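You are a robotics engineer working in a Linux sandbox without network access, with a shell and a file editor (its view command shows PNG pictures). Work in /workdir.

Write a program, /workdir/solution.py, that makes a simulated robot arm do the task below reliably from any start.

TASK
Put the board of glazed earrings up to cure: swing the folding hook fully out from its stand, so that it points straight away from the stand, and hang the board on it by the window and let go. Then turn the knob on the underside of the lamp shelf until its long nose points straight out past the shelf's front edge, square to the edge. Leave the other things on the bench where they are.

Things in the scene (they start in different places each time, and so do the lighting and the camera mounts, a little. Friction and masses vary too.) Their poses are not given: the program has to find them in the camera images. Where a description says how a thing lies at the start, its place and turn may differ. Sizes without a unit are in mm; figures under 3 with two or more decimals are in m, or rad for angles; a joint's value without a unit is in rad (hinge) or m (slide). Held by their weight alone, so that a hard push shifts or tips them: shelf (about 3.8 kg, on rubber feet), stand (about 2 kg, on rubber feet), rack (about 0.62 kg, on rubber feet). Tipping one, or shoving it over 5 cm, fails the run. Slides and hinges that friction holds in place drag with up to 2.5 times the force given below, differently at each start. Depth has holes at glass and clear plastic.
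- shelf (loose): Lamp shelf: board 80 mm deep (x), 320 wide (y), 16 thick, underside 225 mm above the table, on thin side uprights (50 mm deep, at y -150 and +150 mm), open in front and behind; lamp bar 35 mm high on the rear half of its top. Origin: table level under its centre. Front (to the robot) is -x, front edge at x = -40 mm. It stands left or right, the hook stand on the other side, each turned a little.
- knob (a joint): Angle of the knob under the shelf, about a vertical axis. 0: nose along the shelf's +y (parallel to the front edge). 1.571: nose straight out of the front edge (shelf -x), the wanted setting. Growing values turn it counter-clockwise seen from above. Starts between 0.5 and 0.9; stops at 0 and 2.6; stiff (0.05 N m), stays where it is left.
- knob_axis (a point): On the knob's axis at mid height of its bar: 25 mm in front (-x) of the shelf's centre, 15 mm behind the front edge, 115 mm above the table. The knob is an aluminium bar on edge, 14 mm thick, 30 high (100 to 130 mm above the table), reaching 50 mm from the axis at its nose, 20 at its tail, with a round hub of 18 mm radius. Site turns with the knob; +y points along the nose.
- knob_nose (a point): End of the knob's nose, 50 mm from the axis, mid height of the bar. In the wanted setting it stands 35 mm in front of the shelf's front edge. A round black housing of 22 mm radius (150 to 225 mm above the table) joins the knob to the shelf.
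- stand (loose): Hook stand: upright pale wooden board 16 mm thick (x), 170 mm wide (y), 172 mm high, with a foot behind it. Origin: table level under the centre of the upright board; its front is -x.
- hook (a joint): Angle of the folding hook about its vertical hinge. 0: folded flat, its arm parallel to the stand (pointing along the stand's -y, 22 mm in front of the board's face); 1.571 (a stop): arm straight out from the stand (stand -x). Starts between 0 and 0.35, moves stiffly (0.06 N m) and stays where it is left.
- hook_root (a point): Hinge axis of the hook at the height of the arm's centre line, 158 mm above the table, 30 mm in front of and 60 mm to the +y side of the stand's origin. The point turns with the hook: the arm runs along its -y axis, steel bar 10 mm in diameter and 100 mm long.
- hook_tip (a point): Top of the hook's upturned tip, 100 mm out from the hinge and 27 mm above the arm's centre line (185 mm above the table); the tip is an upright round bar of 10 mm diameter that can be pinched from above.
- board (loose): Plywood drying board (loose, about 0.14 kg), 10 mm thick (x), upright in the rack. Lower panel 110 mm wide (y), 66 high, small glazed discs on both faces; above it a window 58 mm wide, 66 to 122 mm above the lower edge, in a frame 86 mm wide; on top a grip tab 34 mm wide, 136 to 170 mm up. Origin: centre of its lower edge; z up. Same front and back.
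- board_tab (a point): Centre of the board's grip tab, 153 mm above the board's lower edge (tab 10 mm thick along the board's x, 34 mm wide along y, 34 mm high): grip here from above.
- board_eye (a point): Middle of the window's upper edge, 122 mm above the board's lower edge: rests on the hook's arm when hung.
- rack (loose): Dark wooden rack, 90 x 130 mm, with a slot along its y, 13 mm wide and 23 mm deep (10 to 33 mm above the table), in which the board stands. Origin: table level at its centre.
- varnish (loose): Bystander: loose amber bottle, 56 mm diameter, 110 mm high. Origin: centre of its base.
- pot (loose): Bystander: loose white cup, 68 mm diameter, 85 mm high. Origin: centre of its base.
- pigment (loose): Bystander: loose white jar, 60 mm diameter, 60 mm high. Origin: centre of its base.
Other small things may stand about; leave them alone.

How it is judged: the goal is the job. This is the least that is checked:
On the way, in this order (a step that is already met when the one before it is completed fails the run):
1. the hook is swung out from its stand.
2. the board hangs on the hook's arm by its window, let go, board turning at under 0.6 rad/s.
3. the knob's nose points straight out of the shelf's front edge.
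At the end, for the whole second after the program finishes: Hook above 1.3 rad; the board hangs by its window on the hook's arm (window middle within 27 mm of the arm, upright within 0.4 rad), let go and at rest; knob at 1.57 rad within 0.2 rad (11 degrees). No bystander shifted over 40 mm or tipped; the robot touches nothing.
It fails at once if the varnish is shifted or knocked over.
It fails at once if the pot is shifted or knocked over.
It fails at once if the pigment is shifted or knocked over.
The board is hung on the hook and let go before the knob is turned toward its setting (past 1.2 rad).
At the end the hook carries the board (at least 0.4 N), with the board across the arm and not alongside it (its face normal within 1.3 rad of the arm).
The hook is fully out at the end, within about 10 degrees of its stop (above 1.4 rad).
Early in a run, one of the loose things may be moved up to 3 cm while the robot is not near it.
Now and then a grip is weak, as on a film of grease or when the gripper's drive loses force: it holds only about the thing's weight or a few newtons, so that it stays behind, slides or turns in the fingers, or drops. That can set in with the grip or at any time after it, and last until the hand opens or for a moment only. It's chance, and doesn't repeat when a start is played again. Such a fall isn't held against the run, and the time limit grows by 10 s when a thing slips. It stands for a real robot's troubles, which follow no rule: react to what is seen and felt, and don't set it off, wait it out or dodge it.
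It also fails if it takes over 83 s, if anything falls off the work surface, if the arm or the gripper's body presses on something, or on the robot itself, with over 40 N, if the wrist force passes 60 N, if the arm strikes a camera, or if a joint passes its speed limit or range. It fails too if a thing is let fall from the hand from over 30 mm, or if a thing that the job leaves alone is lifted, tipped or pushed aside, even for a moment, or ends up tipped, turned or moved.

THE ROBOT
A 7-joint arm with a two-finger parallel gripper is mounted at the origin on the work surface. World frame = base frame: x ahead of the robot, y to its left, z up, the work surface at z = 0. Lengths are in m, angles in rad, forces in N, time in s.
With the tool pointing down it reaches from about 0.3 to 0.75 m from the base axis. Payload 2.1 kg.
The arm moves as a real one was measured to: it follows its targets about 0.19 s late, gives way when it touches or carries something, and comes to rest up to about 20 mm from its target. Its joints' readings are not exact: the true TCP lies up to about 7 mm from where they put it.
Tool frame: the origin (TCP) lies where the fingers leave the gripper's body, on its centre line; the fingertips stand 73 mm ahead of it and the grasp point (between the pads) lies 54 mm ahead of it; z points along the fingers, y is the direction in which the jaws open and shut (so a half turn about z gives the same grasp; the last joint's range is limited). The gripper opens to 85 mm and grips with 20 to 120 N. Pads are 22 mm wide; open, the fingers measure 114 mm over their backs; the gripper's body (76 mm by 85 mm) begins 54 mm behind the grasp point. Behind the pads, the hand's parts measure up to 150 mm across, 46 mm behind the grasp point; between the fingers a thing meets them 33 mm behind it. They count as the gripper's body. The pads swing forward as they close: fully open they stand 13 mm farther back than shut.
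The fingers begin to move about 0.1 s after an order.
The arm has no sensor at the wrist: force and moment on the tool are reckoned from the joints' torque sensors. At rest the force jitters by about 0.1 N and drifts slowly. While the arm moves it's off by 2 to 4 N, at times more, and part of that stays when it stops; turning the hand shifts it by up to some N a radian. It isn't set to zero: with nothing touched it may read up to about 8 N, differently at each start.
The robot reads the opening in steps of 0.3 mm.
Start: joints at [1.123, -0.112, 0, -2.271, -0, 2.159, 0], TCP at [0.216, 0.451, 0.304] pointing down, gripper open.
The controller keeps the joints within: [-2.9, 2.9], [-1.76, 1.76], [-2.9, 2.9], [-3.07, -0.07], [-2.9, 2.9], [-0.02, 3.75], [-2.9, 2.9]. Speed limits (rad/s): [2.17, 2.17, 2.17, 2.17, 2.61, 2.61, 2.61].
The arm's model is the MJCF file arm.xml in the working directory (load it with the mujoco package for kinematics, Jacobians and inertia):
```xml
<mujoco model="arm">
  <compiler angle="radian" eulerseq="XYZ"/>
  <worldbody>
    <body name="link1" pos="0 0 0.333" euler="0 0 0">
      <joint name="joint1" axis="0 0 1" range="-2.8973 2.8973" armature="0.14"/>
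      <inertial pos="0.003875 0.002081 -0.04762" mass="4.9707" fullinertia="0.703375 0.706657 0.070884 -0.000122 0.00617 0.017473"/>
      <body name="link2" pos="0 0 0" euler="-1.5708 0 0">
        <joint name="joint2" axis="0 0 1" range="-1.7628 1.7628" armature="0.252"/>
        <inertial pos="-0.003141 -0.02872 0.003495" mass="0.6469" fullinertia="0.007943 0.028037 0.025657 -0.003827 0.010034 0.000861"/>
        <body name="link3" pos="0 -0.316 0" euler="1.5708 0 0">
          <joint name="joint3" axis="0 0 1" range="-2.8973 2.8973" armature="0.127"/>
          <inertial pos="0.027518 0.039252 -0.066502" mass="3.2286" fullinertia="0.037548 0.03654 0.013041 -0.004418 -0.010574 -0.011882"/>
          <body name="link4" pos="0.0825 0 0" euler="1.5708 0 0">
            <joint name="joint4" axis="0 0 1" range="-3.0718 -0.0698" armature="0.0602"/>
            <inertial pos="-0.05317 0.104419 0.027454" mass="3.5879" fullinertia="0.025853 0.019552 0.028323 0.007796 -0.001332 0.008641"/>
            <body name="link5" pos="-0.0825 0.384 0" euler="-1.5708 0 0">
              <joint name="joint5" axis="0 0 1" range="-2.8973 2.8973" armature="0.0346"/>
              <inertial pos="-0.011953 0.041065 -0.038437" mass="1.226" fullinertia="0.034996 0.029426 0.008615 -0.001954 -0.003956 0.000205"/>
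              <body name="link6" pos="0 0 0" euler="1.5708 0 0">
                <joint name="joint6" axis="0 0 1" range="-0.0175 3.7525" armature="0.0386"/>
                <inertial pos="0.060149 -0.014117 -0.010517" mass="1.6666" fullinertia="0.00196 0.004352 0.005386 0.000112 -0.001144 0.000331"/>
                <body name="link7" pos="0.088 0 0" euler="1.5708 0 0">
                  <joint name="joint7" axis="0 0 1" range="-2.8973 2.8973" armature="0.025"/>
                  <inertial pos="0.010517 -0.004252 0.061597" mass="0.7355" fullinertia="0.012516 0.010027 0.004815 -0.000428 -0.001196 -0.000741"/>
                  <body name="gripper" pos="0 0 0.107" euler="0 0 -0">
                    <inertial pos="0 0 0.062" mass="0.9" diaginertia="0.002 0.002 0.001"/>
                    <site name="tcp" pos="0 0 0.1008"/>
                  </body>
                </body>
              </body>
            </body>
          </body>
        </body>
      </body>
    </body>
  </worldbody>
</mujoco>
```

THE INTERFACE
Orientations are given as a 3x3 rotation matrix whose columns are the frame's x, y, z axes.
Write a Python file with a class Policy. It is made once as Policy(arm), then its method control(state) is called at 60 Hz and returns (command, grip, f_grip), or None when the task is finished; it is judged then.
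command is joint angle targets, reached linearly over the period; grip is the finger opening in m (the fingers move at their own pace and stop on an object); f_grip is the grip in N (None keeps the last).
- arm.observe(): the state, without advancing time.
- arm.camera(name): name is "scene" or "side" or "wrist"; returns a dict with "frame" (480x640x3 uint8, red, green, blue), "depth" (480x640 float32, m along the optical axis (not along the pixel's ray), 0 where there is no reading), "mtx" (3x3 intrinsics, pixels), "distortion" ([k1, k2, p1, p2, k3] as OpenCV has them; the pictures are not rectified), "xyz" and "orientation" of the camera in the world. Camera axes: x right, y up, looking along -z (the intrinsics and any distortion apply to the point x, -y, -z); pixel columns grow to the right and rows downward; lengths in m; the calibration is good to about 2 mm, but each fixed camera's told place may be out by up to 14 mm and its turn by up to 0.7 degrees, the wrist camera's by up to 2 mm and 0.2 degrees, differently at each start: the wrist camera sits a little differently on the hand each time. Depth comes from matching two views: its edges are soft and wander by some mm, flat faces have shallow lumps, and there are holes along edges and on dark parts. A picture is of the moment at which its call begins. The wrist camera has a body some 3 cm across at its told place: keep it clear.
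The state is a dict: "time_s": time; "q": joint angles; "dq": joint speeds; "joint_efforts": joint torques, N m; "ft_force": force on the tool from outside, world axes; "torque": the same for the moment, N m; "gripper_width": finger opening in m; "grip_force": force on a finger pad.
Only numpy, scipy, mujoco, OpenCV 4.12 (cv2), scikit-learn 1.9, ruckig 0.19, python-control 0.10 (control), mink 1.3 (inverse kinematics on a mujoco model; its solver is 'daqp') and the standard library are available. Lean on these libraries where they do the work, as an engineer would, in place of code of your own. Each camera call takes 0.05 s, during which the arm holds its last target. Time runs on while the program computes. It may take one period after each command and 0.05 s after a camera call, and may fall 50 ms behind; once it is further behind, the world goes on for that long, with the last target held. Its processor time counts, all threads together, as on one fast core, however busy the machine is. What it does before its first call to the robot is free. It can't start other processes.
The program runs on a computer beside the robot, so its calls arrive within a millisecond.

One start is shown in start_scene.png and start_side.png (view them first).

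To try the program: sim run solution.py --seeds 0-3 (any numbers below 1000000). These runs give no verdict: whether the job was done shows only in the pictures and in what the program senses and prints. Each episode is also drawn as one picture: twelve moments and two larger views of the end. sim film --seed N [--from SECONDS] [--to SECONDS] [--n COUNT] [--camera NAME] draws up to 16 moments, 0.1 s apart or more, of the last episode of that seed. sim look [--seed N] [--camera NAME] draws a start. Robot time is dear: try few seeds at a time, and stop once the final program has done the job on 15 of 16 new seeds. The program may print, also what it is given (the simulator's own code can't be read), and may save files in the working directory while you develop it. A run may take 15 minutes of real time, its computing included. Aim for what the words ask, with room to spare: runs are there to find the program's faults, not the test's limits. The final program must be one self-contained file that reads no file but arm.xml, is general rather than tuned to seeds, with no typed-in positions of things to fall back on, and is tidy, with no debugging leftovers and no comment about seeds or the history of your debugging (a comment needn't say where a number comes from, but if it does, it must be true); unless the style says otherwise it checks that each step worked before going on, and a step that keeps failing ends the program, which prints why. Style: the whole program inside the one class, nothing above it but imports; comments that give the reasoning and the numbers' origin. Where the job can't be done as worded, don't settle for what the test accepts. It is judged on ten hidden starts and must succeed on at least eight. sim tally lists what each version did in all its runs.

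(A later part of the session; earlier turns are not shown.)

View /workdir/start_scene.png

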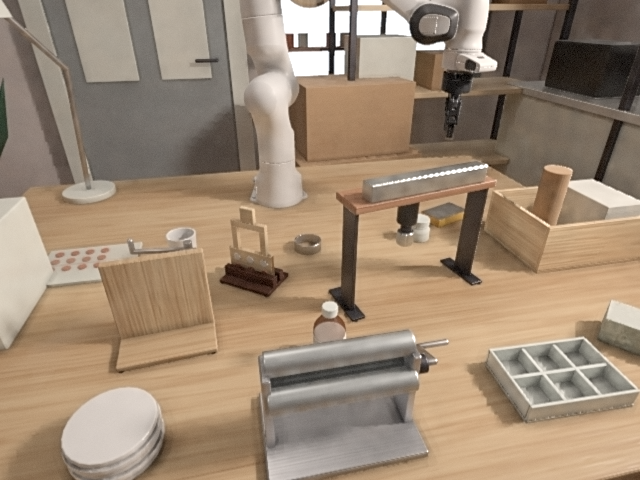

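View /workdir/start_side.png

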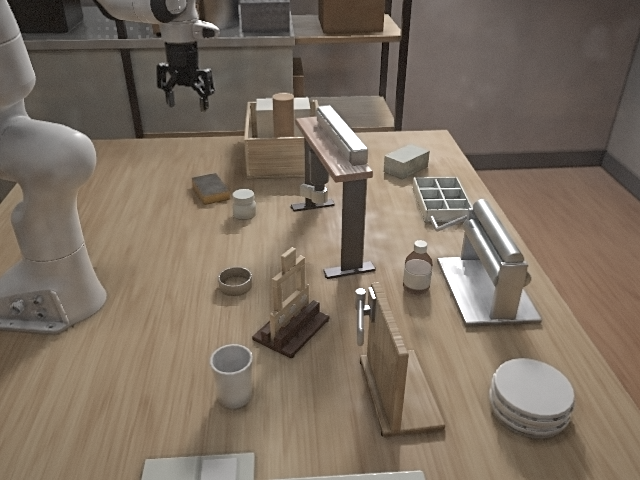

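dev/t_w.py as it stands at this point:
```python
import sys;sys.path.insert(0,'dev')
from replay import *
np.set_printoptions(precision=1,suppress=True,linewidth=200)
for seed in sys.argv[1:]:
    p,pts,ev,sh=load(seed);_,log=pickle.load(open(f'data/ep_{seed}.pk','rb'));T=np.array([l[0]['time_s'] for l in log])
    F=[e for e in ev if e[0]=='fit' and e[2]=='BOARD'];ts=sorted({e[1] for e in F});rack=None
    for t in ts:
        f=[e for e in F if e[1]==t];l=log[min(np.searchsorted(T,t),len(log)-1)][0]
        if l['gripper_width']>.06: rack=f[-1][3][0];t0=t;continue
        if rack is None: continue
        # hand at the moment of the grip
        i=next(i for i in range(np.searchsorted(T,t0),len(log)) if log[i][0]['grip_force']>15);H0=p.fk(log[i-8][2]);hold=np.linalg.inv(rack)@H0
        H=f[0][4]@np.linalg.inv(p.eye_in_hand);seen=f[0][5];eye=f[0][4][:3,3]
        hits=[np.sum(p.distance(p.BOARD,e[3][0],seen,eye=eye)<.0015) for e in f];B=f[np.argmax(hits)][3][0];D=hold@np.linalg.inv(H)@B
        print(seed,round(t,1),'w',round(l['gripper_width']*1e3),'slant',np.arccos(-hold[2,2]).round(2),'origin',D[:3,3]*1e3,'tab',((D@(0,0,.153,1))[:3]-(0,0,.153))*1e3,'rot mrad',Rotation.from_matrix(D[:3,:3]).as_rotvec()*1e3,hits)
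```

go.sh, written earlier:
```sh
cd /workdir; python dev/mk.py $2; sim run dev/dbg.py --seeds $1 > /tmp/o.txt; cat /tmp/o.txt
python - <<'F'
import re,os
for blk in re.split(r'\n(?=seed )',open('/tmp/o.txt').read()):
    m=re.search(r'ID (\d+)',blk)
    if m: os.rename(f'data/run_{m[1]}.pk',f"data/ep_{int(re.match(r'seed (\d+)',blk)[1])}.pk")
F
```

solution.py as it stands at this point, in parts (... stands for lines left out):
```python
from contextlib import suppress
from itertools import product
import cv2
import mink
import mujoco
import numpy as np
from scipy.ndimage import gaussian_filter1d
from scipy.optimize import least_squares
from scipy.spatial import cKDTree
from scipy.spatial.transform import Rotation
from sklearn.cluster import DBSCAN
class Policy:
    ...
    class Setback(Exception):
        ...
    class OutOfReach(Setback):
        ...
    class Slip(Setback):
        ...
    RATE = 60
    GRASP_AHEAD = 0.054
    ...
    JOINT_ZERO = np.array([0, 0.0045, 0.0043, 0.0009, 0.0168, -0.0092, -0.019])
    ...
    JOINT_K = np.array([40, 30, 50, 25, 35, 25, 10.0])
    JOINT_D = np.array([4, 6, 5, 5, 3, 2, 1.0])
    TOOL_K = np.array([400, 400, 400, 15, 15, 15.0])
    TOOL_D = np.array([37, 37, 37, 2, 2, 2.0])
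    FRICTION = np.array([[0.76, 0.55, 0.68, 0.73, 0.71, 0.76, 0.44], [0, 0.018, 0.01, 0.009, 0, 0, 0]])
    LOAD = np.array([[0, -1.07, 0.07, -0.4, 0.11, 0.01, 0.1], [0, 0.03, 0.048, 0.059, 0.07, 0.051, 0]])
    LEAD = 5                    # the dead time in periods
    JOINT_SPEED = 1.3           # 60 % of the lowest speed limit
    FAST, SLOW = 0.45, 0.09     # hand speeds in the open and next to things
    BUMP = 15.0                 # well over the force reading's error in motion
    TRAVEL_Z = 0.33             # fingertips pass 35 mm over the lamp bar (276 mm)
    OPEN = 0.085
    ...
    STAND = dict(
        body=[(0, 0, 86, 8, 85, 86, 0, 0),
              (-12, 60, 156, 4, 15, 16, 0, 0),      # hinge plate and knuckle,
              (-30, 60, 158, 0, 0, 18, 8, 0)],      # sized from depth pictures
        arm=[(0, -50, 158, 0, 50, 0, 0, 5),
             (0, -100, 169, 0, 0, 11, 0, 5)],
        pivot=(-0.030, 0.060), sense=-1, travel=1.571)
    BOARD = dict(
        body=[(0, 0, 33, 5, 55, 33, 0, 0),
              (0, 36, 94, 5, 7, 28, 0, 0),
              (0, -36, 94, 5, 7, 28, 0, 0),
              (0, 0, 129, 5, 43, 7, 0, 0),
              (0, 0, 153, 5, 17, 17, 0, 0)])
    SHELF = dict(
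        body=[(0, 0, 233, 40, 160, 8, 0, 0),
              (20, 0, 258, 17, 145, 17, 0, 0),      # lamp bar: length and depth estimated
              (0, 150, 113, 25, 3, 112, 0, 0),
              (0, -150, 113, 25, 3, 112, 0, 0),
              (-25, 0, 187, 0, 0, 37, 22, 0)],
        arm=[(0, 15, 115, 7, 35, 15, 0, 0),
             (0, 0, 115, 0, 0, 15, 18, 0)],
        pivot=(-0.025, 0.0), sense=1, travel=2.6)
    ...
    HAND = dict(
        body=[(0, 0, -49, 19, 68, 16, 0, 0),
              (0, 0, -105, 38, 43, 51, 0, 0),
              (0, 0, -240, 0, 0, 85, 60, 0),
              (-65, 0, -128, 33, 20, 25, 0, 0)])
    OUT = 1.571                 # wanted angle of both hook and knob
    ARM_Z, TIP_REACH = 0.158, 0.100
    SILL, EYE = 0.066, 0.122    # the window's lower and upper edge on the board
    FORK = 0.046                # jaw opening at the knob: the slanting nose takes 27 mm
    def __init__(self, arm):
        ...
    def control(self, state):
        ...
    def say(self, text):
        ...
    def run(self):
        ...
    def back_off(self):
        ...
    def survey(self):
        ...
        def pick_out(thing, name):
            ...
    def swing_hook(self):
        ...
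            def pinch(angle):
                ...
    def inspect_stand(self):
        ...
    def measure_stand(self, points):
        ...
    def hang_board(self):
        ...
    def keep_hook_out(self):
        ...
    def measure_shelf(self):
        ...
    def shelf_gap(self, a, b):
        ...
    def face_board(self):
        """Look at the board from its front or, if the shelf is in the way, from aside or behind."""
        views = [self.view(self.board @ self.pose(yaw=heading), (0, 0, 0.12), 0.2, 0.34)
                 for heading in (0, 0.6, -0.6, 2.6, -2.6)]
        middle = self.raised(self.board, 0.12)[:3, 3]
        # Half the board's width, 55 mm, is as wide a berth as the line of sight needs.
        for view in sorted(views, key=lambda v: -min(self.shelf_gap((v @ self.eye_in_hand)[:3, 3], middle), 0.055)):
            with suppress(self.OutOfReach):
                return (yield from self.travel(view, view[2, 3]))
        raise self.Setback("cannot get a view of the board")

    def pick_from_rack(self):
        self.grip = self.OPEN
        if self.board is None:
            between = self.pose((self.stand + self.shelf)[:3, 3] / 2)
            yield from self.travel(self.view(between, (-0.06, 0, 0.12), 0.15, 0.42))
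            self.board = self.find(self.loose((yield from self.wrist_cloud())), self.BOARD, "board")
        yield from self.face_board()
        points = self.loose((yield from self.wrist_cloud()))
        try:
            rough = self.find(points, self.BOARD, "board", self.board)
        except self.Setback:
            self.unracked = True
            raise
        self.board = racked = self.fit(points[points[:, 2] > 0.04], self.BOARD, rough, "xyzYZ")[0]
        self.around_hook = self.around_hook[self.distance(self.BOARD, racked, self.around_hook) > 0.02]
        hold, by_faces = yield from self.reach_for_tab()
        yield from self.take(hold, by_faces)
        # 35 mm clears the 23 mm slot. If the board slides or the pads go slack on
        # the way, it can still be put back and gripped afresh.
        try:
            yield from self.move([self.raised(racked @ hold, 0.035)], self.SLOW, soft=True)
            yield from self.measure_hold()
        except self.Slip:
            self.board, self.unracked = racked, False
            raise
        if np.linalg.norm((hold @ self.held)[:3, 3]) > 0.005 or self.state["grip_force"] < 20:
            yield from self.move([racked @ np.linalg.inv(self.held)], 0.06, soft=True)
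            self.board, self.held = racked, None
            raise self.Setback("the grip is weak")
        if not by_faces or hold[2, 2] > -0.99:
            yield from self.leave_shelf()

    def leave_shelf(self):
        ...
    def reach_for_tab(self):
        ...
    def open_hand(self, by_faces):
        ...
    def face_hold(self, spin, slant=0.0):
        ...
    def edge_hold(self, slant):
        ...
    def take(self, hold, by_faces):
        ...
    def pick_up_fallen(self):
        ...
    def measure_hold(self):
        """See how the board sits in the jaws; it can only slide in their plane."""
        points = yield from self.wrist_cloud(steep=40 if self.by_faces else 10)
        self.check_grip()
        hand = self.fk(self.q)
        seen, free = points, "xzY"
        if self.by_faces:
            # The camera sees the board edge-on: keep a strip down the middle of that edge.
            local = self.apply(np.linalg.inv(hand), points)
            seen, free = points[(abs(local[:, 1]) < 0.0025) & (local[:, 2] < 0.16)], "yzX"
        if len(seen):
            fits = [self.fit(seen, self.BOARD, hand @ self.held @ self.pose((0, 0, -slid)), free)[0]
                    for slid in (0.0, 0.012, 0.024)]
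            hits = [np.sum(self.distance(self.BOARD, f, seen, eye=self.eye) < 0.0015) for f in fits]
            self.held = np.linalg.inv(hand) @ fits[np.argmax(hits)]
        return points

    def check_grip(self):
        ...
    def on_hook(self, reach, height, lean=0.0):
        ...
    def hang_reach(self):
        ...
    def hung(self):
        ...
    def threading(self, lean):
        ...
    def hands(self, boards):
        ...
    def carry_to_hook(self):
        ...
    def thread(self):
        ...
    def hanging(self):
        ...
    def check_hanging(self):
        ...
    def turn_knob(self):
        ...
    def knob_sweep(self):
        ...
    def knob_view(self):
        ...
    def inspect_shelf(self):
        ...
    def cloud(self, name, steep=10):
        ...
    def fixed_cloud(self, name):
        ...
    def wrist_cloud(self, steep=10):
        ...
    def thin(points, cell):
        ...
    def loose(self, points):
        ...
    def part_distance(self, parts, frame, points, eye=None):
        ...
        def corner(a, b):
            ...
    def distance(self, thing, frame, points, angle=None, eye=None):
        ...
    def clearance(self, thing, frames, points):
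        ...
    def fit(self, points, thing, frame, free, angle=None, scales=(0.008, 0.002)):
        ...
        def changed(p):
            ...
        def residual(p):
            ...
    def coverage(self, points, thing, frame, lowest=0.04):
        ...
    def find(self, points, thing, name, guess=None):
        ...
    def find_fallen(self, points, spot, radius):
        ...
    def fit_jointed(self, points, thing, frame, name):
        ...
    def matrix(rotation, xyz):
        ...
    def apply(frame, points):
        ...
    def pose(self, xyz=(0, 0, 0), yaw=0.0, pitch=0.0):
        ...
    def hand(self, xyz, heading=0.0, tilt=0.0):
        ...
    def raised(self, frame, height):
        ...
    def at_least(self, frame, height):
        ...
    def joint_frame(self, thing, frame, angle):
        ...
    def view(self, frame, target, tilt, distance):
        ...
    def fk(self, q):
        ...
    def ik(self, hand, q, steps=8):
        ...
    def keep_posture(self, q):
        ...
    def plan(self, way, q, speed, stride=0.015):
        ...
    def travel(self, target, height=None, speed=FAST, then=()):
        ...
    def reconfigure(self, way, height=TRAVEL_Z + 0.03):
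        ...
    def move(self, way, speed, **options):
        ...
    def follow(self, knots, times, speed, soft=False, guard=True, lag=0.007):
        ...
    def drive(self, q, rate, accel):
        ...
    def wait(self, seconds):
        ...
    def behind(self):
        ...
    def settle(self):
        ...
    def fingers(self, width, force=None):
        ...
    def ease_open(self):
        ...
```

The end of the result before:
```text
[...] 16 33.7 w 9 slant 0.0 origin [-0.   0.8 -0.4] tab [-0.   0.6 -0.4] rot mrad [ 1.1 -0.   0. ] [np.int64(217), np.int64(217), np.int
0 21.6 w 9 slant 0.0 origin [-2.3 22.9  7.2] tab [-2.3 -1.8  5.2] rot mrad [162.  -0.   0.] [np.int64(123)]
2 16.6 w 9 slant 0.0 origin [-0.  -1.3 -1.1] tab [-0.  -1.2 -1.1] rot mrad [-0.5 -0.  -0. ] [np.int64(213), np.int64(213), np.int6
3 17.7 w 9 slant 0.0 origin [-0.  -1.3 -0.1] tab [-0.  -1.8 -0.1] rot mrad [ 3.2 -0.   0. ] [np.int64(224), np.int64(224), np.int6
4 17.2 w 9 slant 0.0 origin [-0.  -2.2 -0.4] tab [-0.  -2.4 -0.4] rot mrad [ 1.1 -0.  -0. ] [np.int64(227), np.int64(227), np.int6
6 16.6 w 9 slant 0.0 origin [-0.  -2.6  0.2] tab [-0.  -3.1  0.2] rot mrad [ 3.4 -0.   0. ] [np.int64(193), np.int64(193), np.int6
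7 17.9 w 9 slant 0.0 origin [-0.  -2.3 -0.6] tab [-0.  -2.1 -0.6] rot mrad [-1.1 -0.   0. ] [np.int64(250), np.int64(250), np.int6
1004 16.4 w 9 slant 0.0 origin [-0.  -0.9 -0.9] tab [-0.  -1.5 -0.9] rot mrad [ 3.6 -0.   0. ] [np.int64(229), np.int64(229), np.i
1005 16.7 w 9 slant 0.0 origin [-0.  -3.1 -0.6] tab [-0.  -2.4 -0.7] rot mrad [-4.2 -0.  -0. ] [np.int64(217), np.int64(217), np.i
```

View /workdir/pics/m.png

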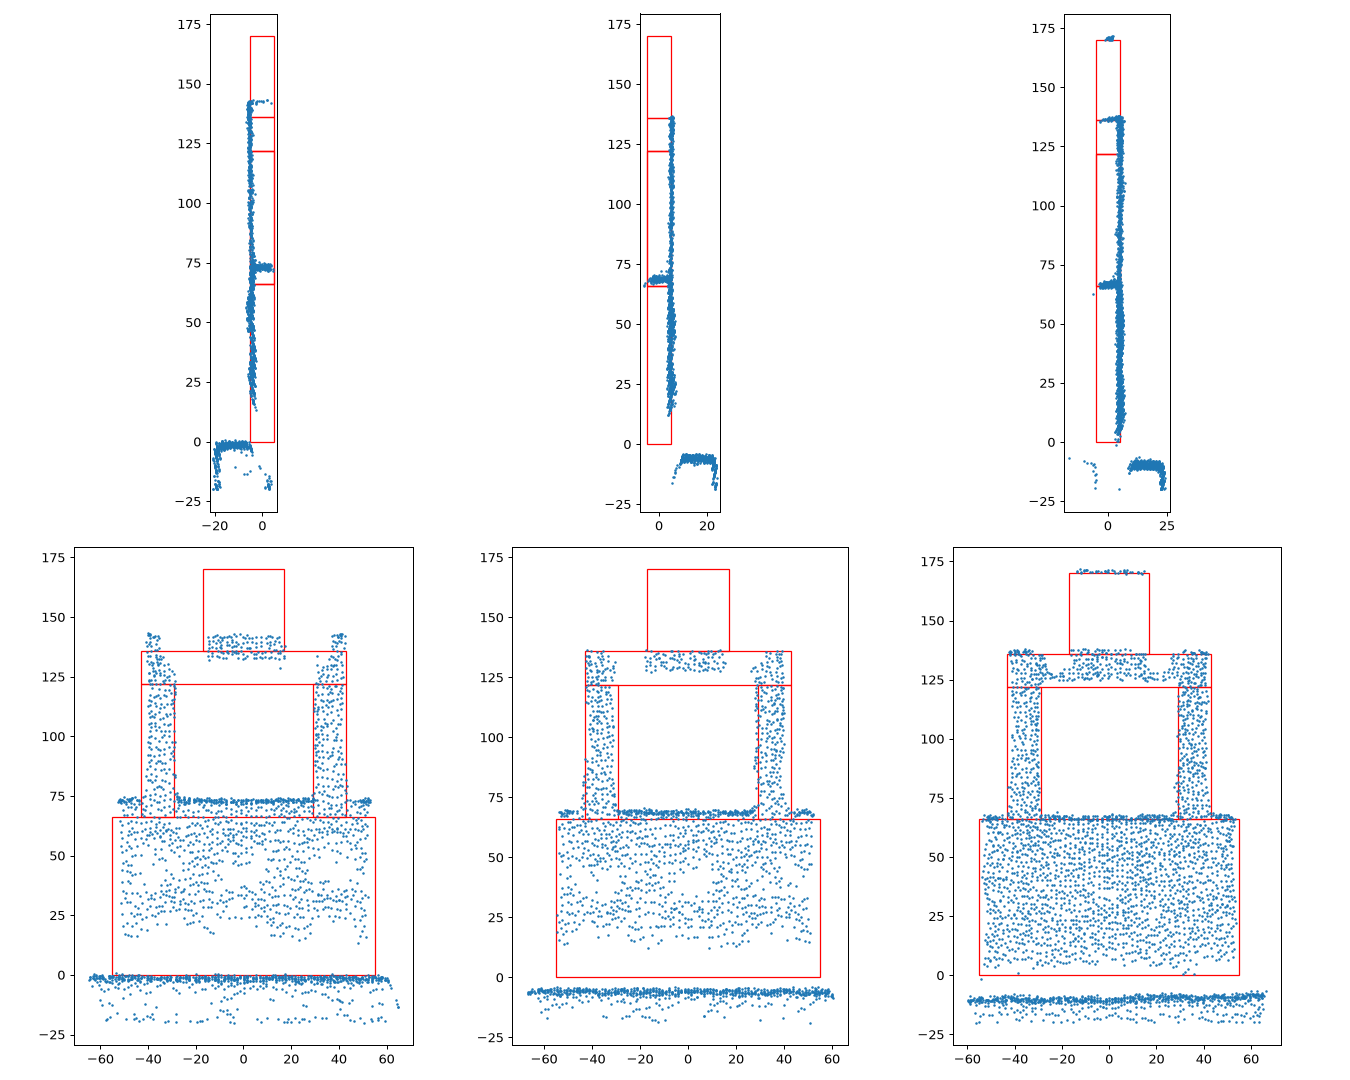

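```bash
cd /workdir && python - <<'E'
exec(open('dev/ed.py').read())
B("        # 35 mm clears the 23 mm slot.","        if not by_faces or hold[2, 2]",'''        # The grip is checked 18 mm up, with the board still in its 23 mm slot: if it has
        # slid down or the pads are slack, it is easily set back and gripped afresh.
        try:
            yield from self.move([self.raised(racked @ hold, 0.018)], self.SLOW, soft=True)
            yield from self.measure_hold()
            slid = -(hold @ self.held)[2, 3]
            if slid > 0.005 or self.state["grip_force"] < 20:
                yield from self.move([self.raised(racked @ hold, np.clip(slid, 0, 0.018))], 0.06, soft=True)
                self.held = None
                raise self.Slip("the grip is weak")
            yield from self.move([self.raised(racked @ hold, 0.035)], self.SLOW, soft=True)
        except self.Slip:
            self.board, self.unracked = racked, False
            raise
''')
R('''        seen, free = points, "xzY"
''','''        # The rack's rim, 33 mm high, would draw the fit down.
        seen, free = points[points[:, 2] > 0.038], "xzY"
''')
R('''np.linalg.inv(hand), points)
            seen, free = points[(''','''np.linalg.inv(hand), seen)
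            seen, free = seen[(''')
R('''        views = [self.view(self.board @ self.pose(yaw=heading), (0, 0, 0.12), 0.2, 0.34)
                 for heading in (0, 0.6, -0.6, 2.6, -2.6)]
''','''        # Joint 7 has more range for going round towards the side on which the board stands.
        far = np.copysign(2.6, self.board[1, 3])
        views = [self.view(self.board @ self.pose(yaw=heading), (0, 0, 0.12), 0.2, 0.34)
                 for heading in (0, 0.6, -0.6, far, -far)]
''')
W()
E
bash dev/go.sh 5036,5105,5025,5010 | grep -v -E "STAND|SHELF"; python dev/t_w.py 5036 5105 5025 5010 | cut -c1-120
```

```text
seed 5036: ran (50.53 s, 0.92 s of it while the program computed)
  peaks (forces smoothed over 0.04 s; joint_speed as a share of its limit): {'wrist_N': 4.07, 'joint_speed': 0.53}
  printed:
     11.1 s  hook out at 1.55 rad
          16.1 BOARD xyzYZ [ 519.4 -136.8    8.2] [ 0.06 -0.   -0.  ] None moved [-0.1 -0.4 -1.8] cov 1.0
     20.3 s  hang the board: the grip is weak
          22.9 BOARD xyzYZ [ 518.4 -135.6    8.2] [ 0.06   0.005 -0.   ] None moved [-0.5 -0.5 -1.8] cov 1.0
     31.0 s  threading at a lean of 0.0 rad, 51 mm to spare
          38.4 BOARD xyzXYZ [545.5 297.3  38.7] [-0.137  0.004 -0.   ] None moved [-0.2  0.8 -1.2] cov 1.0
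     38.4 s  board hangs, hook at 1.55 rad
     49.0 s  knob at 1.58 rad
     49.0 s  done
    ID 1799226693463278085
seed 5105: ran (49.8 s, 1.1 s of it while the program computed)
  peaks (forces smoothed over 0.04 s; joint_speed as a share of its limit): {'wrist_N': 3.83, 'joint_speed': 0.6}
  printed:
     11.9 s  hook out at 1.55 rad
          15.1 BOARD xyzYZ [566.3  67.4   7.9] [-0.287  0.004  0.   ] None moved [-0.6 -0.1 -2.1] cov 1.0
     19.4 s  hang the board: the grip is weak
          21.9 BOARD xyzYZ [565.9  69.5   7.9] [-0.287  0.     0.   ] None moved [-0.1  0.1 -2.1] cov 1.0
     29.3 s  threading at a lean of 0.0 rad, 22 mm to spare
          36.8 BOARD xyzXYZ [ 459.1 -267.1   39.1] [ 0.188  0.003 -0.036] None moved [-0.2 -1.3 -1. ] cov 1.0
     36.8 s  board hangs, hook at 1.57 rad
     48.2 s  knob at 1.54 rad
     48.2 s  done
    ID 1799226693337625587
seed 5025: ran (50.94 s, 1.11 s of it while the program computed)
  peaks (forces smoothed over 0.04 s; joint_speed as a share of its limit): {'wrist_N': 4.37, 'joint_speed': 0.6}
  printed:
     11.7 s  hook out at 1.56 rad
          16.9 BOARD xyzYZ [590.7 136.8  14.1] [ 0.72 -0.01 -0.  ] None moved [0.9 1.5 4.1] cov 1.0
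     29.7 s  threading at a lean of 0.0 rad, 37 mm to spare
          39.1 BOARD xyzXYZ [ 540.7 -177.7   45.3] [-0.045 -0.002 -0.057] None moved [ 1.7 -4.9  2.8] cov 1.0
     39.1 s  board hangs, hook at 1.55 rad
     49.4 s  knob at 1.52 rad
     49.4 s  done
    ID 1799226693356591366
seed 5010: ran (42.76 s, 0.82 s of it while the program computed)
  peaks (forces smoothed over 0.04 s; joint_speed as a share of its limit): {'wrist_N': 5.6, 'joint_speed': 0.56}
  printed:
     11.7 s  hook out at 1.56 rad
          16.1 BOARD xyzYZ [519.6 111.2   9.8] [-0.079  0.004 -0.   ] None moved [-0.3 -1.5 -0.2] cov 1.0
     23.4 s  threading at a lean of 0.0 rad, 52 mm to spare
          30.7 BOARD xyzXYZ [ 484.6 -222.9   41. ] [ 0.054  0.001 -0.004] None moved [-0.2  0.4 -0.9] cov 1.0
     30.7 s  board hangs, hook at 1.56 rad
     41.3 s  knob at 1.59 rad
     41.3 s  done
    ID 1799226693502107602
seed 5010 drawn, picture: /workdir/pics/film_115_5010.png
seed 5025 drawn, picture: /workdir/pics/film_115_5025.png
seed 5036 drawn, picture: /workdir/pics/film_115_5036.png
seed 5105 drawn, picture: /workdir/pics/film_115_5105.png
4 run
5036 19.8 w 34 slant 0.0 origin [ -0.5   0.  -15.9] tab [ -0.4   0.  -15.9] rot mrad [-0.   1.1 -0. ] [np.int64(1512), n
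5036 26.5 w 32 slant 0.0 origin [-0.2  0.  -0.2] tab [-0.   0.  -0.2] rot mrad [-0.   1.3  0. ] [np.int64(1597), np.int6
5036 31.1 w 32 slant 0.0 origin [ 0.1  0.  -0.1] tab [-0.1  0.  -0.1] rot mrad [-0.  -1.3  0. ] [np.int64(1614), np.int6
5036 32.6 w 32 slant 0.0 origin [-0.2  0.  -0.2] tab [-0.   0.  -0.2] rot mrad [-0.   1.2  0. ] [np.int64(1646), np.int6
5036 34.2 w 32 slant 0.0 origin [ 0.   0.  -0.2] tab [-0.3  0.  -0.2] rot mrad [-0.  -1.8  0. ] [np.int64(1479), np.int6
5105 18.8 w 34 slant 0.0 origin [ -0.9  -0.  -15. ] tab [ -1.5  -0.  -15. ] rot mrad [ 0. -4. -0.] [np.int64(1501), np.i
5105 25.6 w 32 slant 0.0 origin [-0.6 -0.  -0.1] tab [-0.1 -0.  -0.1] rot mrad [0. 3. 0.] [np.int64(1672), np.int64(1671
5105 29.4 w 32 slant 0.0 origin [-0.8 -0.  -0.2] tab [-0.  -0.  -0.2] rot mrad [0.  4.9 0. ] [np.int64(1731), np.int64(1
5105 31.0 w 32 slant 0.0 origin [-0.9 -0.  -0.3] tab [-0.1 -0.  -0.3] rot mrad [0.  5.3 0. ] [np.int64(1721), np.int64(1
5105 32.6 w 32 slant 0.0 origin [-0.7 -0.  -0.2] tab [-0.1 -0.  -0.2] rot mrad [0.  3.7 0. ] [np.int64(1569), np.int64(1
5025 24.6 w 9 slant 0.7 origin [0.  2.9 0.8] tab [0.  2.7 0.8] rot mrad [1.2 0.1 0.1] [np.int64(250), np.int64(250), np.
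5025 29.8 w 9 slant 0.7 origin [ 0.  -2.2 -3.3] tab [ 0.   1.4 -3.4] rot mrad [-23.6   0.1   0.1] [np.int64(250), np.int
5025 31.3 w 9 slant 0.7 origin [ 0.  -2.1 -3.3] tab [ 0.   1.3 -3.4] rot mrad [-22.    0.1   0.1] [np.int64(242), np.int
5025 33.0 w 9 slant 0.7 origin [ 0.  -2.5 -3.8] tab [ 0.   1.5 -3.8] rot mrad [-25.8   0.1   0.1] [np.int64(255), np.int
5010 19.8 w 34 slant 0.0 origin [-0.1 -0.  -0.5] tab [-0.6 -0.  -0.5] rot mrad [ 0.  -3.6 -0. ] [np.int64(1720), np.int6
5010 23.5 w 34 slant 0.0 origin [ 0.2 -0.  -0.8] tab [-0.5 -0.  -0.8] rot mrad [ 0.  -4.9 -0. ] [np.int64(1652), np.int6
5010 25.0 w 34 slant 0.0 origin [ 0.2 -0.  -0.7] tab [-0.6 -0.  -0.7] rot mrad [ 0.  -5.4 -0. ] [np.int64(1781), np.int6
5010 26.6 w 34 slant 0.0 origin [ 0.2 -0.  -0.7] tab [-0.7 -0.  -0.7] rot mrad [ 0.  -5.6 -0. ] [np.int64(1578), np.int6
```

```bash
cd /workdir && sed -n '/# ---- Board/,/def pick_up_fallen/p;/def carry_to_hook/,/def hanging/p;/# ---- Knob/,/# Vision/p' solution.py; awk 'length>120' solution.py; python -m pyflakes solution.py 2>&1 | head; export OMP_NUM_THREADS=1 OPENBLAS_NUM_THREADS=1; python dev/mc.py 240 t | tail -7; python dev/mc.py 400 n | tail -4
```

```bash
cd /workdir && cat dev/drop.txt; bash dev/go.sh 22 dev/drop.txt | grep -v -E "STAND|SHELF"; python - <<'E'
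import cv2,numpy as np
ims=[cv2.resize(cv2.imread(f'pics/film_115_{s}.png')[675:],None,fx=.75,fy=.75,interpolation=cv2.INTER_AREA) for s in(5010,5025,5036,5105)]
cv2.imwrite('pics/m.png',np.vstack([np.hstack(ims[i:i+2]) for i in(0,2)]))
E
```

View /workdir/pics/m.png

```text
    # ---- Board -------------------------------------------------------------
    def hang_board(self):
        if self.held is None and not self.unracked:
            yield from self.pick_from_rack()
        elif self.held is None:
            yield from self.pick_up_fallen()
        if self.held is not None:
            yield from self.thread()
        yield from self.check_hanging()

    def keep_hook_out(self):
        """A falling board can knock the hook back."""
        if self.hook < self.OUT - 0.1:
            yield from self.swing_hook()

    def measure_shelf(self):
        """The rack can stand hard by the shelf, so the pick must know where that is."""
        yield from self.travel(self.view(self.shelf, (0, 0, 0.2), 0.35, 0.36))
        points = yield from self.wrist_cloud()
        self.shelf = self.fit(points[points[:, 2] > 0.19], self.SHELF, self.shelf, "xyZ",
                              scales=(0.03, 0.01, 0.003))[0]

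    def shelf_gap(self, a, b):
        """How near the straight line from a to b comes to the shelf, at its top's height."""
        line = np.linspace(a, b, 30)
        return self.distance(self.SHELF, self.shelf, line[line[:, 2] > 0.22]).min()

    def face_board(self):
        """Look at the board from its front or, if the shelf is in the way, from aside or behind."""
        # Joint 7 has more range for going round towards the side on which the board stands.
        far = np.copysign(2.6, self.board[1, 3])
        views = [self.view(self.board @ self.pose(yaw=heading), (0, 0, 0.12), 0.2, 0.34)
                 for heading in (0, 0.6, -0.6, far, -far)]
        middle = self.raised(self.board, 0.12)[:3, 3]
        # Half the board's width, 55 mm, is as wide a berth as the line of sight needs.
        for view in sorted(views, key=lambda v: -min(self.shelf_gap((v @ self.eye_in_hand)[:3, 3], middle), 0.055)):
            with suppress(self.OutOfReach):
                return (yield from self.travel(view, view[2, 3]))
        raise self.Setback("cannot get a view of the board")

    def pick_from_rack(self):
        self.grip = self.OPEN
        if self.board is None:
            between = self.pose((self.stand + self.shelf)[:3, 3] / 2)
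            yield from self.travel(self.view(between, (-0.06, 0, 0.12), 0.15, 0.42))
            self.board = self.find(self.loose((yield from self.wrist_cloud())), self.BOARD, "board")
        yield from self.face_board()
        points = self.loose((yield from self.wrist_cloud()))
        try:
            rough = self.find(points, self.BOARD, "board", self.board)
        except self.Setback:
            self.unracked = True
            raise
        self.board = racked = self.fit(points[points[:, 2] > 0.04], self.BOARD, rough, "xyzYZ")[0]
        self.around_hook = self.around_hook[self.distance(self.BOARD, racked, self.around_hook) > 0.02]
        hold, by_faces = yield from self.reach_for_tab()
        yield from self.take(hold, by_faces)
        # The grip is checked 18 mm up, with the board still in its 23 mm slot: if it has
        # slid down or the pads are slack, it is easily set back and gripped afresh.
        try:
            yield from self.move([self.raised(racked @ hold, 0.018)], self.SLOW, soft=True)
            yield from self.measure_hold()
            slid = -(hold @ self.held)[2, 3]
            if slid > 0.005 or self.state["grip_force"] < 20:
                yield from self.move([self.raised(racked @ hold, np.clip(slid, 0, 0.018))], 0.06, soft=True)
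                self.held = None
                raise self.Slip("the grip is weak")
            yield from self.move([self.raised(racked @ hold, 0.035)], self.SLOW, soft=True)
        except self.Slip:
            self.board, self.unracked = racked, False
            raise
        if not by_faces or hold[2, 2] > -0.99:
            yield from self.leave_shelf()

    def leave_shelf(self):
        """Draw the board back along the fingers, out from under the shelf's edge."""
        back = self.fk(self.goal) @ self.pose((0, 0, -0.06))
        yield from self.move([back], 0.15)
        # Reaching in from behind, the arm is too stretched and joint 7 too near its limit
        # to rise far enough. So above the lamp bar the hand straightens and turns back.
        if (np.linalg.inv(self.shelf) @ back)[0, 3] > 0:
            above, spin = self.at_least(back, self.TRAVEL_Z), self.goal[6]
            heading = np.arctan2(back[1, 0], back[0, 0]) + spin - np.clip(spin, -2.45, 2.45)
            yield from self.move([above, self.hand(above[:3, 3] + (0, 0, 0.07), heading)], 0.2)

    def reach_for_tab(self):
        """Bring the hand up to the racked board, in the simplest hold that keeps hand
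        and board off the shelf on the way in and out. Returns the hold."""
        # A point every 6 mm on the shelf, within the hand's size of the tab.
        grid = self.apply(self.shelf, np.mgrid[-48:48:17j, -162:162:55j, 102:276:30j].reshape(3, -1).T / 1000)
        grid = grid[np.linalg.norm(grid[:, :2] - self.board[:2, 3], axis=1) < 0.17]
        shelf = grid[abs(self.distance(self.SHELF, self.shelf, grid)) < 0.003]
        # The faces give the surer grip. Across them the hand is 136 mm wide, but only
        # 76 mm when it holds the edges, and slanting takes it further from the shelf.
        # With the camera on the shelf's side, joint 7 has more range at the hook.
        side = np.sign(self.stand[1, 3] - self.shelf[1, 3])
        holds = []
        for slant in (0.0, 0.3, 0.5, 0.7, 0.9):
            holds += [(self.face_hold(spin * np.pi / 2, slant), True) for spin in (side, -side)]
            holds += [(self.pose(yaw=turn) @ self.edge_hold(slant), False) for turn in (0, np.pi)]
        for room, (hold, by_faces) in product((0.015, 0.005), holds):
            grasp = self.board @ hold
            short = grasp @ self.pose((0, 0, -0.06))
            out = [grasp, self.raised(grasp, 0.035)] + [self.raised(short, h) for h in np.arange(0.035, 0.2, 0.025)]
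            hand, opening = self.open_hand(by_faces)
            if (self.clearance(hand, out + [short, (short + grasp) / 2], shelf) > room
                    and self.clearance(self.BOARD, [p @ np.linalg.inv(hold) for p in out], shelf) > 0.005):
                with suppress(self.OutOfReach):
                    self.grip = opening
                    yield from self.travel(short, self.TRAVEL_Z, 0.35, then=out)
                    return hold, by_faces
        raise self.Setback("no room to take hold of the board")

    def open_hand(self, by_faces):
        """The hand's shape with its fingers parted for the tab, and that opening."""
        opening = 0.038 if by_faces else 0.054
        fingers = [(0, side * (500 * opening + 7), -5, 11, 7, 22, 0, 0) for side in (1, -1)]
        return dict(body=self.HAND["body"] + fingers), opening

    def face_hold(self, spin, slant=0.0):
        """Hand on the tab's faces, its fingertips 12 mm above the window."""
        return self.hand((0, 0, 0.153), spin, slant)

    def edge_hold(self, slant):
        """Hand on the tab's edges, slanting in over the board's -x face. The pads'
        lowest corners stop 1.5 mm short of the far face, which may be on the table."""
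        # The more it slants, the higher up the tab it grips, to pass over the hook's tip.
        tips = (0.0035 - 0.011 * np.cos(slant), 0, 0.140 + 0.018 * np.sin(slant) ** 2)
        return self.hand(tips, 0.0, slant) @ self.pose((0, 0, -0.019))

    def take(self, hold, by_faces):
        yield from self.move([self.board @ hold], self.SLOW)
        # The narrow edges need the harder grip, to carry the board's moment, and
        # they sink some mm into the pads.
        least, most, force = (0.006, 0.014, 60) if by_faces else (0.024, 0.038, 80)
        width = yield from self.fingers(0.0, force)
        if not least < width < most:
            raise self.Setback("missed the board's tab")
        self.held, self.by_faces = np.linalg.inv(hold), by_faces

    def pick_up_fallen(self):
    def carry_to_hook(self):
        """Bring the board above the hook. It goes on upright, unless something under
        the hook reaches its path; then it leans. Returns the lean."""
        # The hanging board's lower edge is at 41 mm: anything lower is harmless.
        points = self.around_hook[self.around_hook[:, 2] > 0.04]
        clutter = points[(points[:, 2] < 0.13) & (self.distance(self.STAND, self.stand, points) > 0.02)]
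        stand = points[self.distance(self.STAND, self.stand, points, self.hook) < 0.004]
        options = []
        # Front and back are alike. A hand on the edges had best lean away from the stand.
        fronts = (self.held, self.held @ self.pose(yaw=np.pi))
        for held in fronts if self.by_faces or self.held[0, 0] > 0 else fronts[::-1]:
            for lean in (0.0, 0.3, 0.4, 0.5, 0.6, 0.7):
                boards = self.threading(lean)
                boards += [(boards[3] + boards[4]) / 2, self.hung()]
                room = min(self.clearance(self.BOARD, boards, clutter),
                           self.clearance(self.HAND, [b @ np.linalg.inv(held) for b in boards], stand))
                options.append((room, lean, held))
        # 12 mm is room enough; among such ways the sort keeps the simplest first.
        for room, lean, self.held in sorted(options, key=lambda option: -min(option[0], 0.012)):
            if room < 0.002:
                break
            boards = self.threading(lean)
            # Carried with its lower edge at 210 mm, the board passes over the hook's tip.
            # At 320 mm it passes over the lamp bar, even if the arm's path dips.
            ends = [(*pose[:2, 3], 0.24) for pose in (self.fk(self.q), boards[0])]
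            height = (0.21 if self.shelf_gap(*ends) > 0.085 else 0.32) + np.linalg.norm(self.held[:3, 3])
            way = self.hands([self.at_least(boards[0], 0.21), *boards, self.hung()])
            with suppress(self.OutOfReach):
                if self.unracked:
                    yield from self.reconfigure(way, max(height, 0.42))
                else:
                    yield from self.travel(way[0], height, 0.35, then=way[1:])
                self.say(f"threading at a lean of {lean} rad, {min(room, 0.1) * 1000:.0f} mm to spare")
                return lean
        raise self.Setback("no clear way onto the hook")

    def thread(self):
        lean = yield from self.carry_to_hook()
        try:
            # Board and hook are measured anew before each stretch, since the board
            # can slide in the jaws at any time.
            for stretch, speed in ((slice(0, 4), 0.16), (slice(3, None), 0.07)):
                points = yield from self.measure_hold()
                # Only an upright hand on the faces gives the camera a view of the hook.
                if self.by_faces and self.held[2, 2] < -0.93:
                    board = self.fk(self.q) @ self.held
                    self.measure_stand(points[self.distance(self.BOARD, board, points) > 0.01])
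                yield from self.move(self.hands(self.threading(lean)[stretch]), speed)
        except self.Setback:
            # Leave the way it came: lifting straight up could catch the hook.
            if self.held is not None:
                yield from self.back_off()
                yield from self.move(self.hands(self.threading(lean)[:1]), 0.1, guard=False)
            raise
        # From here the board ends up on the arm even if it slips or meets it early.
        with suppress(self.Setback):
            yield from self.measure_hold()
            yield from self.move(self.hands([self.hung()]), 0.05, lag=0.01)
            yield from self.settle()
        self.board, self.held, self.unracked, self.trail = self.hung(), None, True, None
        yield from self.ease_open()
        yield from self.move([self.fk(self.goal) @ self.pose((0, 0, -0.06))], 0.12)

    def hanging(self):
    # ---- Knob --------------------------------------------------------------
    def turn_knob(self):
        if not self.at_shelf:
            yield from self.reconfigure([self.knob_view()] + self.knob_sweep()[::4] + [self.knob_view()])
            self.at_shelf = True
        yield from self.inspect_shelf()
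        if abs(self.knob - self.OUT) > 0.09:
            short, *sweep = self.knob_sweep()
            self.grip, self.force = self.FORK, 60.0
            # If this posture does not suit the push as now measured, another is sought.
            yield from self.travel(short, speed=0.25, then=sweep)
            yield from self.move(sweep[:1], self.SLOW)
            yield from self.move(sweep[1:], 0.03, lag=0.014)
            yield from self.settle()
            # Take the pad 12 mm off the nose before drawing back, so as not to drag it.
            yield from self.fingers(self.FORK + 0.024)
            yield from self.move([sweep[-1] @ self.pose((0, 0, -0.04))], 0.12)
            yield from self.inspect_shelf()
        if abs(self.knob - self.OUT) > 0.09:
            raise self.Setback(f"the knob stands at {self.knob:.2f} rad")
        self.say(f"knob at {self.knob:.2f} rad")

    def knob_sweep(self):
        """Hand poses: one 50 mm short of the nose, then those that push it to its setting.

        The hand cannot line up with a nose that lies close along the shelf, so it
        forks the nose at a slant, pushes it with one pad and squares up on the way.
        Nothing is clamped, so aiming errors put no strain on the shelf.
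        """
        way = np.sign(self.OUT - self.knob)
        first = (self.knob - 0.25 * way, np.clip(self.knob, self.OUT - 0.5, self.OUT + 0.5))
        # Pushed just to the setting, the knob was measured to stop about 0.04 rad short.
        last = (self.OUT + 0.04 * way, self.OUT)
        sweep = []
        for angle, heading in np.linspace(first, last, 16):
            # The pad bears on the nose's corner, 50 mm out and 7 mm aside.
            slant = angle - heading
            aside = 0.05 * np.sin(slant) + way * (self.FORK / 2 - 0.007 * np.cos(slant))
            # The pad draws out with that corner: made to slide on it, the corner would
            # jam. From 43 mm out the fingers miss the hub.
            corner = 0.05 * np.cos(slant) + way * 0.007 * np.sin(slant)
            out = max(corner + 0.008, 0.043)
            # Tilted 40 degrees, the hand's body stays clear of the shelf's edge.
            sweep.append(self.joint_frame(self.SHELF, self.shelf, heading)
                         @ self.hand((-aside, out, 0.122), -np.pi / 2, 0.7))
        return [sweep[0] @ self.pose((0, 0, -0.05))] + sweep

    def knob_view(self):
        # Close to the robot the elbow cannot fold enough for a low view.
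        tilt = np.interp(np.linalg.norm(self.shelf[:2, 3]), (0.52, 0.6), (0.35, 0.65))
        return self.view(self.shelf, (-0.035, 0, 0.125), tilt, 0.27)

    def inspect_shelf(self):
        """Measure the shelf's pose and the knob's angle."""
        self.grip = self.OPEN
        yield from self.move([self.knob_view()], 0.25)
        points = yield from self.wrist_cloud()
        points = points[points[:, 2] > 0.04]
        rough, _ = self.fit(points, self.SHELF, self.shelf, "xyZ", 1.0, (0.03, 0.01))
        self.shelf, knob = self.fit_jointed(points, self.SHELF, rough, "knob")
        # Seen end-on, the nose shows narrower than it is and the fit has play:
        # centre it on the points of its top face.
        x, y, z = self.apply(np.linalg.inv(self.joint_frame(self.SHELF, self.shelf, knob)), points).T
        top = (abs(x) < 0.012) & (y > 0.025) & (y < 0.055) & (abs(z - 0.130) < 0.003)
        if abs(knob - self.OUT) < 0.3 and top.sum() > 10:
            knob -= x[top].mean() / y[top].mean()
        self.knob = knob

    # ======================================================================
    # Vision
12 True E0.0b 2 45 0.4 {'hand': 17, 'board': 43, 'link': 83, 'stand': 47, 'bs': 83} [ 0.089  0.174 -0.052] [ 0.522 -0.112] ('a', 19.5, True, np.float64(0.17)) ['hang the board: out of reach']
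23 True E0.0b 2 48 0.3 {'hand': 22, 'board': 36, 'link': 91, 'stand': 47, 'bs': 83} [ 0.118 -0.083  0.777] [0.482 0.12 ] ('a', 20.8, False, np.float64(0.21)) ['turn the knob: out of reach']
54 True F0.0 1 41 0.2 {'hand': 4, 'board': -4, 'link': 126, 'stand': 47, 'bs': 70} [-0.11  -0.218 -0.166] [0.489 0.118] ('a', 8.6, False, np.float64(0.19)) []
59 True F0.0 1 42 0.3 {'hand': 23, 'board': 45, 'link': 85, 'stand': 47, 'bs': 70} [ 0.124 -0.135  0.739] [0.483 0.127] ('a', 20.3, True, np.float64(0.18)) ['turn the knob: out of reach']
192 False - 20 21 1.3 {'hand': 40, 'board': 1000, 'link': 214, 'stand': 47, 'bs': 1000} [ 0.081 -0.05   0.93 ] [0.514 0.152] ('a', 15.8, False, np.float64(0.34)) ['hang the board: no room to take hold of the board']
209 True E0.5 2 42 0.4 {'hand': 6, 'board': 20, 'link': 124, 'stand': 47, 'bs': 83} [-0.081 -0.088  0.745] [0.57  0.147] ('a', 20.3, True, np.float64(0.19)) []
239 of 240 Counter({'F0.0': 91, 'E0.0': 76, 'E0.3': 35, 'E0.0b': 14, 'E0.3b': 9, 'E0.5': 5, 'F0.5': 4, 'F0.9': 1, 'E0.7': 1, 'F0.7': 1, 'E0.9': 1, 'F0.3': 1, '-': 1}) t max 51 cpu max 1.3 Counter({1: 224, 2: 10, 5: 2, 4: 1, 3: 1, 8: 1, 20: 1})
260 False - 40 21 3.0 {'hand': 42, 'board': 1000, 'link': 246, 'stand': 47, 'bs': 1000} [ 0.079 -0.069  0.171] [0.509 0.199] ('a', 16.4, False, np.float64(0.34)) ['hang the board: no room to take hold of the board']
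399 of 400 Counter({'F0.0': 362, 'E0.0': 23, 'E0.3': 6, 'E0.3b': 3, 'E0.0b': 2, 'E0.9': 1, '-': 1, 'F0.9': 1, 'F0.3': 1}) t max 48 cpu max 3.0 Counter({1: 397, 2: 1, 40: 1, 5: 1})
```

```text

_P=Policy
class Policy(_P):
    t0=None
    def carry_to_hook(s):
        if s.t0 is None:
            s.t0=s.state['time_s']+np.random.default_rng(int(abs(s.shelf[0,3])*1e3)).uniform(.5,4.2)
        return (yield from super().carry_to_hook())
    def control(s,st):
        r=super().control(st)
        if r is not None and s.t0 and s.t0<st['time_s']<s.t0+.3:
            if not hasattr(s,'said'): s.said=print('   DROP at',st['time_s'],s.fk(s.q)[:3,3].round(3))
            return r[0],st['gripper_width']*0+.014,20
        return r
seed 22: ran (64.35 s, 1.95 s of it while the program computed)
  peaks (forces smoothed over 0.04 s; joint_speed as a share of its limit): {'wrist_N': 3.83, 'joint_speed': 0.59}
  printed:
     11.8 s  hook out at 1.57 rad
          15.4 BOARD xyzYZ [600.7  39.9   9.6] [0.031 0.005 0.   ] None moved [-0.5 -0.4 -0.4] cov 1.0
     20.9 s  hang the board: the grip is weak
          24.4 BOARD xyzYZ [600.2  40.1   9.6] [ 0.03   0.006 -0.   ] None moved [-0.5  0.  -0.4] cov 1.0
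     31.8 s  threading at a lean of 0.0 rad, 46 mm to spare
       DROP at 32.3167 [ 0.411 -0.196  0.356]
     32.8 s  hang the board: the board slipped out
     37.0 s  the board is 0 degrees from upright
     44.2 s  threading at a lean of 0.0 rad, 52 mm to spare
          51.7 BOARD xyzXYZ [ 476.2 -191.4   40.3] [ 0.118  0.004 -0.006] None moved [-1.   1.2 -0.7] cov 1.0
     51.7 s  board hangs, hook at 1.57 rad
     62.8 s  knob at 1.55 rad
     62.8 s  done
    ID 1799226967924583353
seed 22 drawn, picture: /workdir/pics/film_116_22.png
1 run
```

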